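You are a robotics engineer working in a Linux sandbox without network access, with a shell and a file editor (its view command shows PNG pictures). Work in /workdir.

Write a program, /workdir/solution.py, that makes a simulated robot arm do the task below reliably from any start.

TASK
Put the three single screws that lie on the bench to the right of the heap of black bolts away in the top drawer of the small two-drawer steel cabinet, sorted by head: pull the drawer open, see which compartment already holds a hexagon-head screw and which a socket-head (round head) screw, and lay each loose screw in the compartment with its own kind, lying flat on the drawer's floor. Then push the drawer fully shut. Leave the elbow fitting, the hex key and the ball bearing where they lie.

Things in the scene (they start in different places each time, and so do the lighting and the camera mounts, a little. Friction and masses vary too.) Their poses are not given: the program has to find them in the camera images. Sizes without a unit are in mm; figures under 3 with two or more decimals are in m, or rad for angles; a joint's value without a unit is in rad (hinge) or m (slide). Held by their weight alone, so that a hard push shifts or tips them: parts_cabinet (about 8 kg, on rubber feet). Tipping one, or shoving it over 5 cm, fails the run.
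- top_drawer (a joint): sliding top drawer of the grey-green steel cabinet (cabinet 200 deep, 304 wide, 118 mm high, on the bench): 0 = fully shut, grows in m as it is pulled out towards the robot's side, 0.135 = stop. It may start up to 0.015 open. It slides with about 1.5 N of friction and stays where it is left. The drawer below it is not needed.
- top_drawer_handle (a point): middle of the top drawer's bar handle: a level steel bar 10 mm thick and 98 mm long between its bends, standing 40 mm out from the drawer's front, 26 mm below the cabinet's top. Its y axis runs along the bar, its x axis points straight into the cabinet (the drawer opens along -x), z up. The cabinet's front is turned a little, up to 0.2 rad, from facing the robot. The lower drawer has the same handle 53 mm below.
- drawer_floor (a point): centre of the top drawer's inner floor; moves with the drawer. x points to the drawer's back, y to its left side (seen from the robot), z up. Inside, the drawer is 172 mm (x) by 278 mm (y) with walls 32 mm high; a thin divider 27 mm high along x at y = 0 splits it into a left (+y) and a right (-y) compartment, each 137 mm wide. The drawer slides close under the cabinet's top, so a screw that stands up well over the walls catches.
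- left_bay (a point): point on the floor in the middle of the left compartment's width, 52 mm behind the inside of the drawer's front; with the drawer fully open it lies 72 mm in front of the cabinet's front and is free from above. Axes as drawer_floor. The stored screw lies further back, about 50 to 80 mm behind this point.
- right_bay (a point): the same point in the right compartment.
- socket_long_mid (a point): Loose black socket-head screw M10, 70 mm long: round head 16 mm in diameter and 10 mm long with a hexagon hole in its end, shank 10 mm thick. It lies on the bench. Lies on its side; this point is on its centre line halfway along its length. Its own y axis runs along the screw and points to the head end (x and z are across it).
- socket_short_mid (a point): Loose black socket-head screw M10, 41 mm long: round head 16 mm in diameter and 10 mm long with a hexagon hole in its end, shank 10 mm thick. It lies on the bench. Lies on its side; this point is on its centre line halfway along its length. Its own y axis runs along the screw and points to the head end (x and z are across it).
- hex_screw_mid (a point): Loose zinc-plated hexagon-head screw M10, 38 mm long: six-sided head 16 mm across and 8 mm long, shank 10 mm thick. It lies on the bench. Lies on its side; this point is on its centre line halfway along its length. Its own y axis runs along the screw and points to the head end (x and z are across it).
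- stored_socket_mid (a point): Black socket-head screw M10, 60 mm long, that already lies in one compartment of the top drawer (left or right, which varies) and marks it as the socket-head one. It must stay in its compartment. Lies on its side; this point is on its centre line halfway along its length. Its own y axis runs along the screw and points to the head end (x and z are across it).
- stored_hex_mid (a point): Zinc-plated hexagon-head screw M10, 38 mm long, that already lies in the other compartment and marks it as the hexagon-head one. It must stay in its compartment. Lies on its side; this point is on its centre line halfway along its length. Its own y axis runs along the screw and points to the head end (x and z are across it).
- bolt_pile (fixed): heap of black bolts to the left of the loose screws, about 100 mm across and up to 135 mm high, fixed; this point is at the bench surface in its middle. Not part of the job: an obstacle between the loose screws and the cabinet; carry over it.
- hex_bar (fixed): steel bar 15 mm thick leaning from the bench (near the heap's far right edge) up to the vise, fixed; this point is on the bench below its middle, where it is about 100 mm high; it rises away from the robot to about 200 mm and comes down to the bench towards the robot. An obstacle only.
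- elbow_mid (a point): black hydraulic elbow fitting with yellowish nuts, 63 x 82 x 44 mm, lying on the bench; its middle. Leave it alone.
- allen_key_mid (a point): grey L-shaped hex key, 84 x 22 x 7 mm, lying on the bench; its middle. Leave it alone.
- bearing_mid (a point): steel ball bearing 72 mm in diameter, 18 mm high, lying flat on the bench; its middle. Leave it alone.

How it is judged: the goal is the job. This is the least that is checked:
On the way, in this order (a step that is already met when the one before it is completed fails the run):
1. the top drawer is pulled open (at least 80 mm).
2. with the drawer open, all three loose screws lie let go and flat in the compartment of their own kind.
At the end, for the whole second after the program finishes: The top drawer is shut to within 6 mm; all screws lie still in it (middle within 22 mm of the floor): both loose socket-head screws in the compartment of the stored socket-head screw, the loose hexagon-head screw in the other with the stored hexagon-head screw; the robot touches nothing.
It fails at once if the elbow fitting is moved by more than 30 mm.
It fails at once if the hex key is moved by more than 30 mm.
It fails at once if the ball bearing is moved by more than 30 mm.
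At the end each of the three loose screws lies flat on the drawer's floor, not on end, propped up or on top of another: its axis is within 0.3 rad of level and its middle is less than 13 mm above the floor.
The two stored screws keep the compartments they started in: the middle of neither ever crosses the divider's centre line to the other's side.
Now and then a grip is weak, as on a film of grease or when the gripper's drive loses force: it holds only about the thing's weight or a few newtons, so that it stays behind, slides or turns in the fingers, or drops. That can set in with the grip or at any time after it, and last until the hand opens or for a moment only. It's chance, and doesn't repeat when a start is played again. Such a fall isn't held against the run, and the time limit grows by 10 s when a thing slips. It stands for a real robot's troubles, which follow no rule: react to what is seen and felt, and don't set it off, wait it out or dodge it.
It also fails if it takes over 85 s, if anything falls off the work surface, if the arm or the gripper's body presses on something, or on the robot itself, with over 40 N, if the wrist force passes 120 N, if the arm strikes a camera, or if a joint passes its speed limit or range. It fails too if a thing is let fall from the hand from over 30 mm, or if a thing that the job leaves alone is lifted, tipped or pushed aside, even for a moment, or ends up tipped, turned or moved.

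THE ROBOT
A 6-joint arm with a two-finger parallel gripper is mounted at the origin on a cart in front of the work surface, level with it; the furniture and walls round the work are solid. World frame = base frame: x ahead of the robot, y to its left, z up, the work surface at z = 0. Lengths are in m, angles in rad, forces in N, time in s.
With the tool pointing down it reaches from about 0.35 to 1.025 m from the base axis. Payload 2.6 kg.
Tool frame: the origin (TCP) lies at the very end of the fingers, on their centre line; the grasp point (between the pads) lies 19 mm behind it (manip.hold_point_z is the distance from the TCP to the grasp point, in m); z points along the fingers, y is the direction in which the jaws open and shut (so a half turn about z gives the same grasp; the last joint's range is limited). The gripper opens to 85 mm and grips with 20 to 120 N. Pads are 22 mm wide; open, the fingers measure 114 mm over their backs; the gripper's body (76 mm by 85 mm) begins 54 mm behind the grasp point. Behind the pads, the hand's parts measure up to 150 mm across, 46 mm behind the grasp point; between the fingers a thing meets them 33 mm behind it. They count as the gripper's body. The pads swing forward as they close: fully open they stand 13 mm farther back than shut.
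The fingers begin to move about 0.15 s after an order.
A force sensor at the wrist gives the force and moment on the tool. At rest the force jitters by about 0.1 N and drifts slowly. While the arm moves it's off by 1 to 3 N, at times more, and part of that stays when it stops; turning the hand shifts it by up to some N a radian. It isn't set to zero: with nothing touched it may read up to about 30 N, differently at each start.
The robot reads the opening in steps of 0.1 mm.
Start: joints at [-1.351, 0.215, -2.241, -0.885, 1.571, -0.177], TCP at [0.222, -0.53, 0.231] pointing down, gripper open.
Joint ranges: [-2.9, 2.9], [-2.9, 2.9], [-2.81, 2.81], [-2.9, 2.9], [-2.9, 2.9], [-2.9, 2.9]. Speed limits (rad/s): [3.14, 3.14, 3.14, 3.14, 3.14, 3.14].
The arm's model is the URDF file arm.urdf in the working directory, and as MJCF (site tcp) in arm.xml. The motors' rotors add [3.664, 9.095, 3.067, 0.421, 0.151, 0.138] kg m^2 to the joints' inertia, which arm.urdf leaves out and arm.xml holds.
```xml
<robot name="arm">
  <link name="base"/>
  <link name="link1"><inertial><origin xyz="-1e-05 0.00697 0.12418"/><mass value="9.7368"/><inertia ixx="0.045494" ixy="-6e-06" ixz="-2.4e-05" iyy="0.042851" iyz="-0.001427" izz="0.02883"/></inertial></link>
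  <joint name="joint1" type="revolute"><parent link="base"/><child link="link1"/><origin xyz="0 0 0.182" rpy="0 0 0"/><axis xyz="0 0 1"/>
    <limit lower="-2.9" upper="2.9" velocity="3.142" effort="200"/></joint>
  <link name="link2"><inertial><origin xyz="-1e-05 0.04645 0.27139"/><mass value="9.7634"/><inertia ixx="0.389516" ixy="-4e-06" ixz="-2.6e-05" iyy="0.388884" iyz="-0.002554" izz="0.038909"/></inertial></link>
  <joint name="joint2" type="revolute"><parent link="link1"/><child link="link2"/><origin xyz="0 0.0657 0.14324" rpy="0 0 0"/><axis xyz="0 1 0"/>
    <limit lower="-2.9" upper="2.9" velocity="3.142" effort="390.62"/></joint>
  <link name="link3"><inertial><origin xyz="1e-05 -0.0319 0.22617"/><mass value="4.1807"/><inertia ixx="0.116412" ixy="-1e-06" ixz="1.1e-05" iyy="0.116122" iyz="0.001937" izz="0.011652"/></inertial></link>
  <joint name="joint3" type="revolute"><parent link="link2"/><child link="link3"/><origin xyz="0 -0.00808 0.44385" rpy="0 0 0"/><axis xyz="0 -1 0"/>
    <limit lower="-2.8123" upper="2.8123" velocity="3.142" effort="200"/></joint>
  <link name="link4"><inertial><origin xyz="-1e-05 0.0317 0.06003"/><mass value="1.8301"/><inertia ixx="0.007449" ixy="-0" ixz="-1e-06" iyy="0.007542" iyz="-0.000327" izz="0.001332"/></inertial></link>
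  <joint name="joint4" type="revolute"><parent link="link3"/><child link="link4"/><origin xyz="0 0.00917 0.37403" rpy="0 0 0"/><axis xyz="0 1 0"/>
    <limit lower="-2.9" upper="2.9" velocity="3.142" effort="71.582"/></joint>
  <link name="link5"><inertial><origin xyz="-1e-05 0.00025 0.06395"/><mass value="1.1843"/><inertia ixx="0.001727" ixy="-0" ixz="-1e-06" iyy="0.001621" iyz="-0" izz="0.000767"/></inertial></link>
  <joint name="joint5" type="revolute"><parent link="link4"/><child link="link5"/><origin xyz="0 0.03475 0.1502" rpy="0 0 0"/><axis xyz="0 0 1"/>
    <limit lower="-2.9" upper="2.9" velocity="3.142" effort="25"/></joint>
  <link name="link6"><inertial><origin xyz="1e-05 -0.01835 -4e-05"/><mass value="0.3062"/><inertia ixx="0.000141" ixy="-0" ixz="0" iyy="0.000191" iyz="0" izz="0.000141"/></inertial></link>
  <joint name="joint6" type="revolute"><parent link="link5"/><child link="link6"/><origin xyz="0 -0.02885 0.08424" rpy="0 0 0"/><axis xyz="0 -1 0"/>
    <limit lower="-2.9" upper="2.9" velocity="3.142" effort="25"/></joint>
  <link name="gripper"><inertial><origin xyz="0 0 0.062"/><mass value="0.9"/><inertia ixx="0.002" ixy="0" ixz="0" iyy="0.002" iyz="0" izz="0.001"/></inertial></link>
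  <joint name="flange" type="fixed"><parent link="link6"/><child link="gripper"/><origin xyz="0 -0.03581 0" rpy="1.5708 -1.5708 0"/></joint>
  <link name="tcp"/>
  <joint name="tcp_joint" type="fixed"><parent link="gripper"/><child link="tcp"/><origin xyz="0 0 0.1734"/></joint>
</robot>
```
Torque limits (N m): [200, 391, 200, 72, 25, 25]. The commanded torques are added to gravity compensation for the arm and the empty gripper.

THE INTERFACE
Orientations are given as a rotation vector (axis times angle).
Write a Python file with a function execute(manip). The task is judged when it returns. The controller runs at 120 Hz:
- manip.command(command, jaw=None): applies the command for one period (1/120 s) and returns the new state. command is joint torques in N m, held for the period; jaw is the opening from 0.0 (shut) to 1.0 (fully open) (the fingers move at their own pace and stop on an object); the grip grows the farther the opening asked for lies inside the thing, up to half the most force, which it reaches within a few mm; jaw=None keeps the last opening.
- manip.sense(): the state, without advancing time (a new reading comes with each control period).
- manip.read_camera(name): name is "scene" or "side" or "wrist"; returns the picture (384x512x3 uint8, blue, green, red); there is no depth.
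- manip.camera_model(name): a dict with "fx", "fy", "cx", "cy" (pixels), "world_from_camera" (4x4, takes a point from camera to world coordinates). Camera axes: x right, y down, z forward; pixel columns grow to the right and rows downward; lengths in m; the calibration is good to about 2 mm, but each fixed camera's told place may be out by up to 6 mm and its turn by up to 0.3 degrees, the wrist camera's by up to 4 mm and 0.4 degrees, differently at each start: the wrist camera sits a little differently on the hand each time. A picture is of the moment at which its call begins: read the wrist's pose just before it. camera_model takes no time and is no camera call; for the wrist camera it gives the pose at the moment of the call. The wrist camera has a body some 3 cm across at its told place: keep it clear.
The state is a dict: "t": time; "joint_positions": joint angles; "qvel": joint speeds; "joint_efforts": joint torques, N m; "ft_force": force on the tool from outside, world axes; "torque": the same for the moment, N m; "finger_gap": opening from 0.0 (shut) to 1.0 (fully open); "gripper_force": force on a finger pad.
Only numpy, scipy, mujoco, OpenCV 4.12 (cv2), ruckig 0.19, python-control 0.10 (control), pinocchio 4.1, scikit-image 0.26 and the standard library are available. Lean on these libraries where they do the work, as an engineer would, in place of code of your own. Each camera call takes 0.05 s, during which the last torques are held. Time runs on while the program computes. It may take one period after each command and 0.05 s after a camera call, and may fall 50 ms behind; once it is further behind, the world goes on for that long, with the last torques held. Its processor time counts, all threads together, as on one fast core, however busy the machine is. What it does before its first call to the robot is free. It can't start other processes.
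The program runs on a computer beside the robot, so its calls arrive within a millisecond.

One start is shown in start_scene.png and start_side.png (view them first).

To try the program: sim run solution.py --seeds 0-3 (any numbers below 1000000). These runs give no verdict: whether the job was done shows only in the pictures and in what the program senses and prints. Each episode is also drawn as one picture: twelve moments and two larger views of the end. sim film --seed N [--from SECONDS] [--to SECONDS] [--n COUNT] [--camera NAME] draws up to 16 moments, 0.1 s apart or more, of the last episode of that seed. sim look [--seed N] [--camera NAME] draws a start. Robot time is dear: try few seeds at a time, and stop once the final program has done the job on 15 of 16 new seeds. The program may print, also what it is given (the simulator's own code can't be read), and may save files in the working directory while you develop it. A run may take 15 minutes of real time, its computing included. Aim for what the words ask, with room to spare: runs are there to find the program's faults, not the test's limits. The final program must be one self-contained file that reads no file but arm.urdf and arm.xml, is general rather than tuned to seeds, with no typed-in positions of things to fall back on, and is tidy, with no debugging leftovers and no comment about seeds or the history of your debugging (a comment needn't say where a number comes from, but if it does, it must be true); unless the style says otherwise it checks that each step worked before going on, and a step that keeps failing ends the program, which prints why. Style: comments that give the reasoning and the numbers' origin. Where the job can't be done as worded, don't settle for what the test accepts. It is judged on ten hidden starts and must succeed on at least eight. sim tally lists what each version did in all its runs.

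View /workdir/start_scene.png

View /workdir/start_side.png

```bash
cd /workdir; ls -la; cat arm.xml; sim --help; nproc; python -V
```

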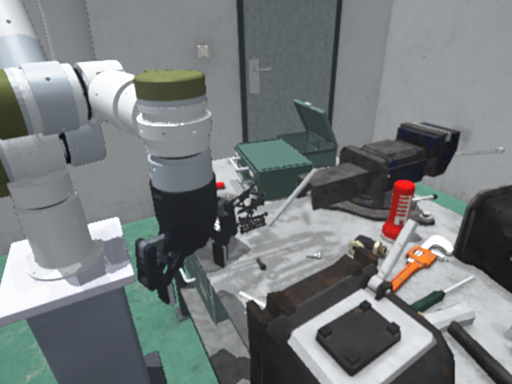

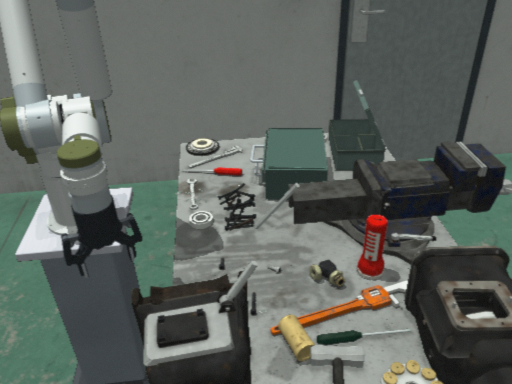

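```text
total 568
drwxr-xr-x  3 agent agent   4096 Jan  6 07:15 .
drwxr-xr-x 23 root  root    4096 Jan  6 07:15 ..
-rw-r--r--  1 agent agent   3045 Jan  1  1970 arm.urdf
-rw-r--r--  1 agent agent   2092 Jan  1  1970 arm.xml
drwxr-xr-x  2 agent agent   4096 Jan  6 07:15 pics
-rw-r--r--  1 agent agent 278868 Jan  1  1970 start_scene.png
-rw-r--r--  1 agent agent 276067 Jan  1  1970 start_side.png
<mujoco model="arm">
  <compiler angle="radian" eulerseq="XYZ"/>
  <worldbody>
    <body name="link1" pos="0 0 0.182" euler="0 0 0">
      <joint name="joint1" axis="0 0 1" range="-2.9 2.9" armature="3.66"/>
      <inertial pos="-1e-05 0.00697 0.12418" mass="9.7368" fullinertia="0.045494 0.042851 0.02883 -6e-06 -2.4e-05 -0.001427"/>
      <body name="link2" pos="0 0.0657 0.14324" euler="0 0 0">
        <joint name="joint2" axis="0 1 0" range="-2.9 2.9" armature="9.1"/>
        <inertial pos="-1e-05 0.04645 0.27139" mass="9.7634" fullinertia="0.389516 0.388884 0.038909 -4e-06 -2.6e-05 -0.002554"/>
        <body name="link3" pos="0 -0.00808 0.44385" euler="0 0 0">
          <joint name="joint3" axis="0 -1 0" range="-2.8123 2.8123" armature="3.07"/>
          <inertial pos="1e-05 -0.0319 0.22617" mass="4.1807" fullinertia="0.116412 0.116122 0.011652 -1e-06 1.1e-05 0.001937"/>
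          <body name="link4" pos="0 0.00917 0.37403" euler="0 0 0">
            <joint name="joint4" axis="0 1 0" range="-2.9 2.9" armature="0.421"/>
            <inertial pos="-1e-05 0.0317 0.06003" mass="1.8301" fullinertia="0.007449 0.007542 0.001332 -0 -1e-06 -0.000327"/>
            <body name="link5" pos="0 0.03475 0.1502" euler="0 0 0">
              <joint name="joint5" axis="0 0 1" range="-2.9 2.9" armature="0.151"/>
              <inertial pos="-1e-05 0.00025 0.06395" mass="1.1843" fullinertia="0.001727 0.001621 0.000767 -0 -1e-06 -0"/>
              <body name="link6" pos="0 -0.02885 0.08424" euler="0 0 0">
                <joint name="joint6" axis="0 -1 0" range="-2.9 2.9" armature="0.138"/>
                <inertial pos="1e-05 -0.01835 -4e-05" mass="0.3062" fullinertia="0.000141 0.000191 0.000141 -0 0 0"/>
                <body name="gripper" pos="0 -0.03581 0" euler="1.5708 -1.5708 0">
                  <inertial pos="0 0 0.062" mass="0.9" diaginertia="0.002 0.002 0.001"/>
                  <site name="tcp" pos="0 0 0.1734"/>
                </body>
              </body>
            </body>
          </body>
        </body>
      </body>
    </body>
  </worldbody>
</mujoco>usage: sim [-h] {run,look,film,tally} ...

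positional arguments:
  {run,look,film,tally}

options:
  -h, --help            show this help message and exit
4
Python 3.13.15
```

```bash
cd /workdir; for c in run look film tally; do sim $c --help; done; ls pics; cat > probe.py <<'E'
import numpy as np, cv2
def execute(m):
    np.set_printoptions(precision=4,suppress=True)
    print(m.sense(), m.hold_point_z, [a for a in dir(m) if a[0]!='_'])
    for c in ['scene','side','wrist']:
        print(c,m.camera_model(c))
E
sim run probe.py --seeds 0; sim look --seed 1 --camera side; sim look --seed 2 --camera side; ls pics
```

```text
usage: sim run [-h] [--seeds SEEDS] [--film] program

positional arguments:
  program

options:
  -h, --help     show this help message and exit
  --seeds SEEDS
  --film
usage: sim look [-h] [--seed SEED] [--camera CAMERA]

options:
  -h, --help       show this help message and exit
  --seed SEED
  --camera CAMERA
usage: sim film [-h] [--seed SEED] [--from START] [--to STOP] [--n N]
                [--camera CAMERA]

options:
  -h, --help       show this help message and exit
  --seed SEED
  --from START
  --to STOP
  --n N
  --camera CAMERA
usage: sim tally [-h] [program]

positional arguments:
  program

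options:
  -h, --help  show this help message and exit
seed 0: ran (1.3 s)
  peaks (forces smoothed over 0.04 s; joint_speed as a share of its limit): {'wrist_N': 0.44, 'joint_speed': 0.0}
  printed:
    {'t': 0.0, 'joint_positions': array([-1.3515,  0.2209, -2.2464, -0.8816,  1.5708, -0.1775]), 'qvel': array([ 0.0003, -0.0002, -0.0007, -0.0003, -0.0006, -0.    ]), 'joint_efforts': array([  0.0033, -34.6564,  21.4893,  -5.631 ,  -0.0006,   0.0015]), 'ft_force': array([ 2.8565,  5.4971, -9.2082]), 'torque': array([ 0.1726, -0.0113,  0.0481]), 'gripper_force': 0.0, 'finger_gap': 1.000046838407494} 0.0187 ['IKError', 'camera_model', 'command', 'hold_point_z', 'read_camera', 'sense']
    scene {'fx': 320.75694462036586, 'fy': 320.75694462036586, 'cx': 255.6869235407452, 'cy': 192.1621944767981, 'world_from_camera': array([[ 0.8807, -0.2268,  0.4158,  0.1333],
           [-0.4727, -0.3668,  0.8013, -0.8972],
           [-0.0292, -0.9023, -0.4302,  0.5187],
           [ 0.    ,  0.    ,  0.    ,  1.    ]])}
    side {'fx': 466.7117552214311, 'fy': 466.7117552214311, 'cx': 261.0318998789977, 'cy': 188.4443474551805, 'world_from_camera': array([[ 0.9937, -0.077 ,  0.081 ,  0.4447],
           [-0.11  , -0.5462,  0.8304, -1.26  ],
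           [-0.0197, -0.8341, -0.5512,  0.866 ],
           [ 0.    ,  0.    ,  0.    ,  1.    ]])}
    wrist {'fx': 268.46750933453103, 'fy': 268.46750933453103, 'cx': 255.6654064235747, 'cy': 193.56773194843947, 'world_from_camera': array([[-0.9222, -0.3717, -0.1067,  0.2477],
           [-0.3867,  0.8834,  0.2647, -0.5921],
           [-0.0042,  0.2854, -0.9584,  0.3661],
           [ 0.    ,  0.    ,  0.    ,  1.    ]])}
1 run
picture: /workdir/pics/look_1.png
picture: /workdir/pics/look_2.png
look_1.png
look_2.png
```

View /workdir/pics/look_1.png

View /workdir/pics/look_2.png

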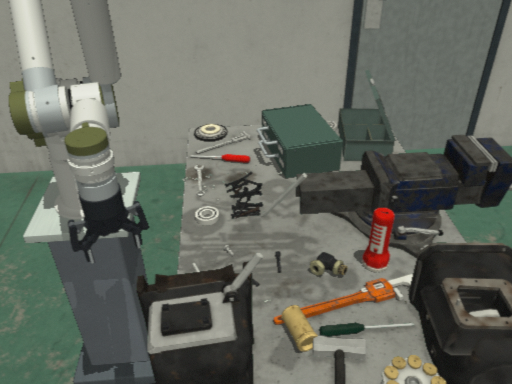

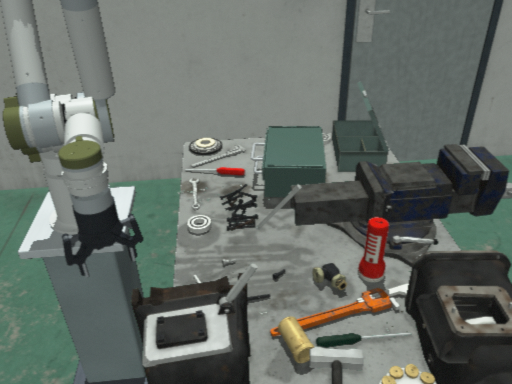

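```bash
cd /workdir; cat > g.py <<'E'
import numpy as np, mujoco
np.set_printoptions(precision=4,suppress=True)
m=mujoco.MjModel.from_xml_path('arm.xml');d=mujoco.MjData(m)
d.qpos[:]=[-1.3515,  0.2209, -2.2464, -0.8816,  1.5708, -0.1775];mujoco.mj_forward(m,d)
T=np.eye(4);T[:3,:3]=d.site_xmat[0].reshape(3,3);T[:3,3]=d.site_xpos[0];print(T);print(d.xpos)
C=np.array([[-0.9222, -0.3717, -0.1067,  0.2477],[-0.3867,  0.8834,  0.2647, -0.5921],[-0.0042,  0.2854, -0.9584,  0.3661],[0,0,0,1]])
print(np.linalg.inv(T)@C)
S=np.array([[ 0.9937, -0.077 ,  0.081 ,  0.4447],[-0.11  , -0.5462,  0.8304, -1.26  ],[-0.0197, -0.8341, -0.5512,  0.866 ]])
def bp(u,v,z):
    r=S[:,:3]@[(u-261)/466.7,(v-188.4)/466.7,1];return S[:,3]+r*(z-S[2,3])/r[2]
for n,a in dict(c1=(266,128,.118),c2=(323,128,.118),c3=(327,169,.118),c4=(265,169,.118),pile=(240,222,0),bearing=(201,218,.01),s1=(222,264,0),s2=(274,268,0),s3=(254,303,0),elbow=(327,272,.02),bar=(257,228,0),bartop=(298,185,.2),vise=(295,200,.2),edge=(175,260,0),cast=(235,280,.15),lever=(254,264,.25),can=(376,218,.16),sd=(228,172,.01)).items(): print(n,bp(*a))
E
python g.py; python -c "
import cv2
a=cv2.imread('start_side.png');cv2.imwrite('pics/z.png',cv2.resize(a[100:340,130:450],None,fx=4,fy=4,interpolation=cv2.INTER_CUBIC))"
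```

View /workdir/pics/z.png

```text
[[ 0.3864 -0.9223 -0.0032  0.2213]
 [-0.9222 -0.3864  0.0145 -0.5261]
 [-0.0147 -0.0026 -0.9999  0.2246]
 [ 0.      0.      0.      1.    ]]
[[ 0.      0.      0.    ]
 [ 0.      0.      0.182 ]
 [ 0.0641  0.0143  0.3252]
 [ 0.0774 -0.0824  0.7583]
 [ 0.1371 -0.3083  0.4661]
 [ 0.2037 -0.4474  0.4639]
 [ 0.222  -0.5291  0.4338]
 [ 0.2219 -0.5286  0.398 ]]
[[ 0.0003 -0.9625 -0.2713  0.069 ]
 [ 1.      0.0007 -0.0014  0.0008]
 [ 0.0016 -0.2713  0.9625 -0.1425]
 [ 0.      0.      0.      1.    ]]
c1 [0.6161 0.2579 0.118 ]
c2 [0.8188 0.2272 0.118 ]
c3 [ 0.7684 -0.0536  0.118 ]
c4 [ 0.5789 -0.0264  0.118 ]
pile [ 0.4883 -0.1306 -0.    ]
bearing [ 0.3712 -0.1076  0.01  ]
s1 [ 0.4263 -0.31    0.    ]
s2 [ 0.5639 -0.3439  0.    ]
s3 [ 0.4988 -0.4602  0.    ]
elbow [ 0.6945 -0.3976  0.02  ]
bar [ 0.5365 -0.1667  0.    ]
bartop [ 0.64   -0.2541  0.2   ]
vise [ 0.6207 -0.3205  0.2   ]
edge [ 0.2987 -0.2769  0.    ]
cast [ 0.4553 -0.5284  0.15  ]
lever [ 0.4928 -0.5923  0.25  ]
can [ 0.8168 -0.3689  0.16  ]
sd [0.4668 0.15   0.01  ]
```

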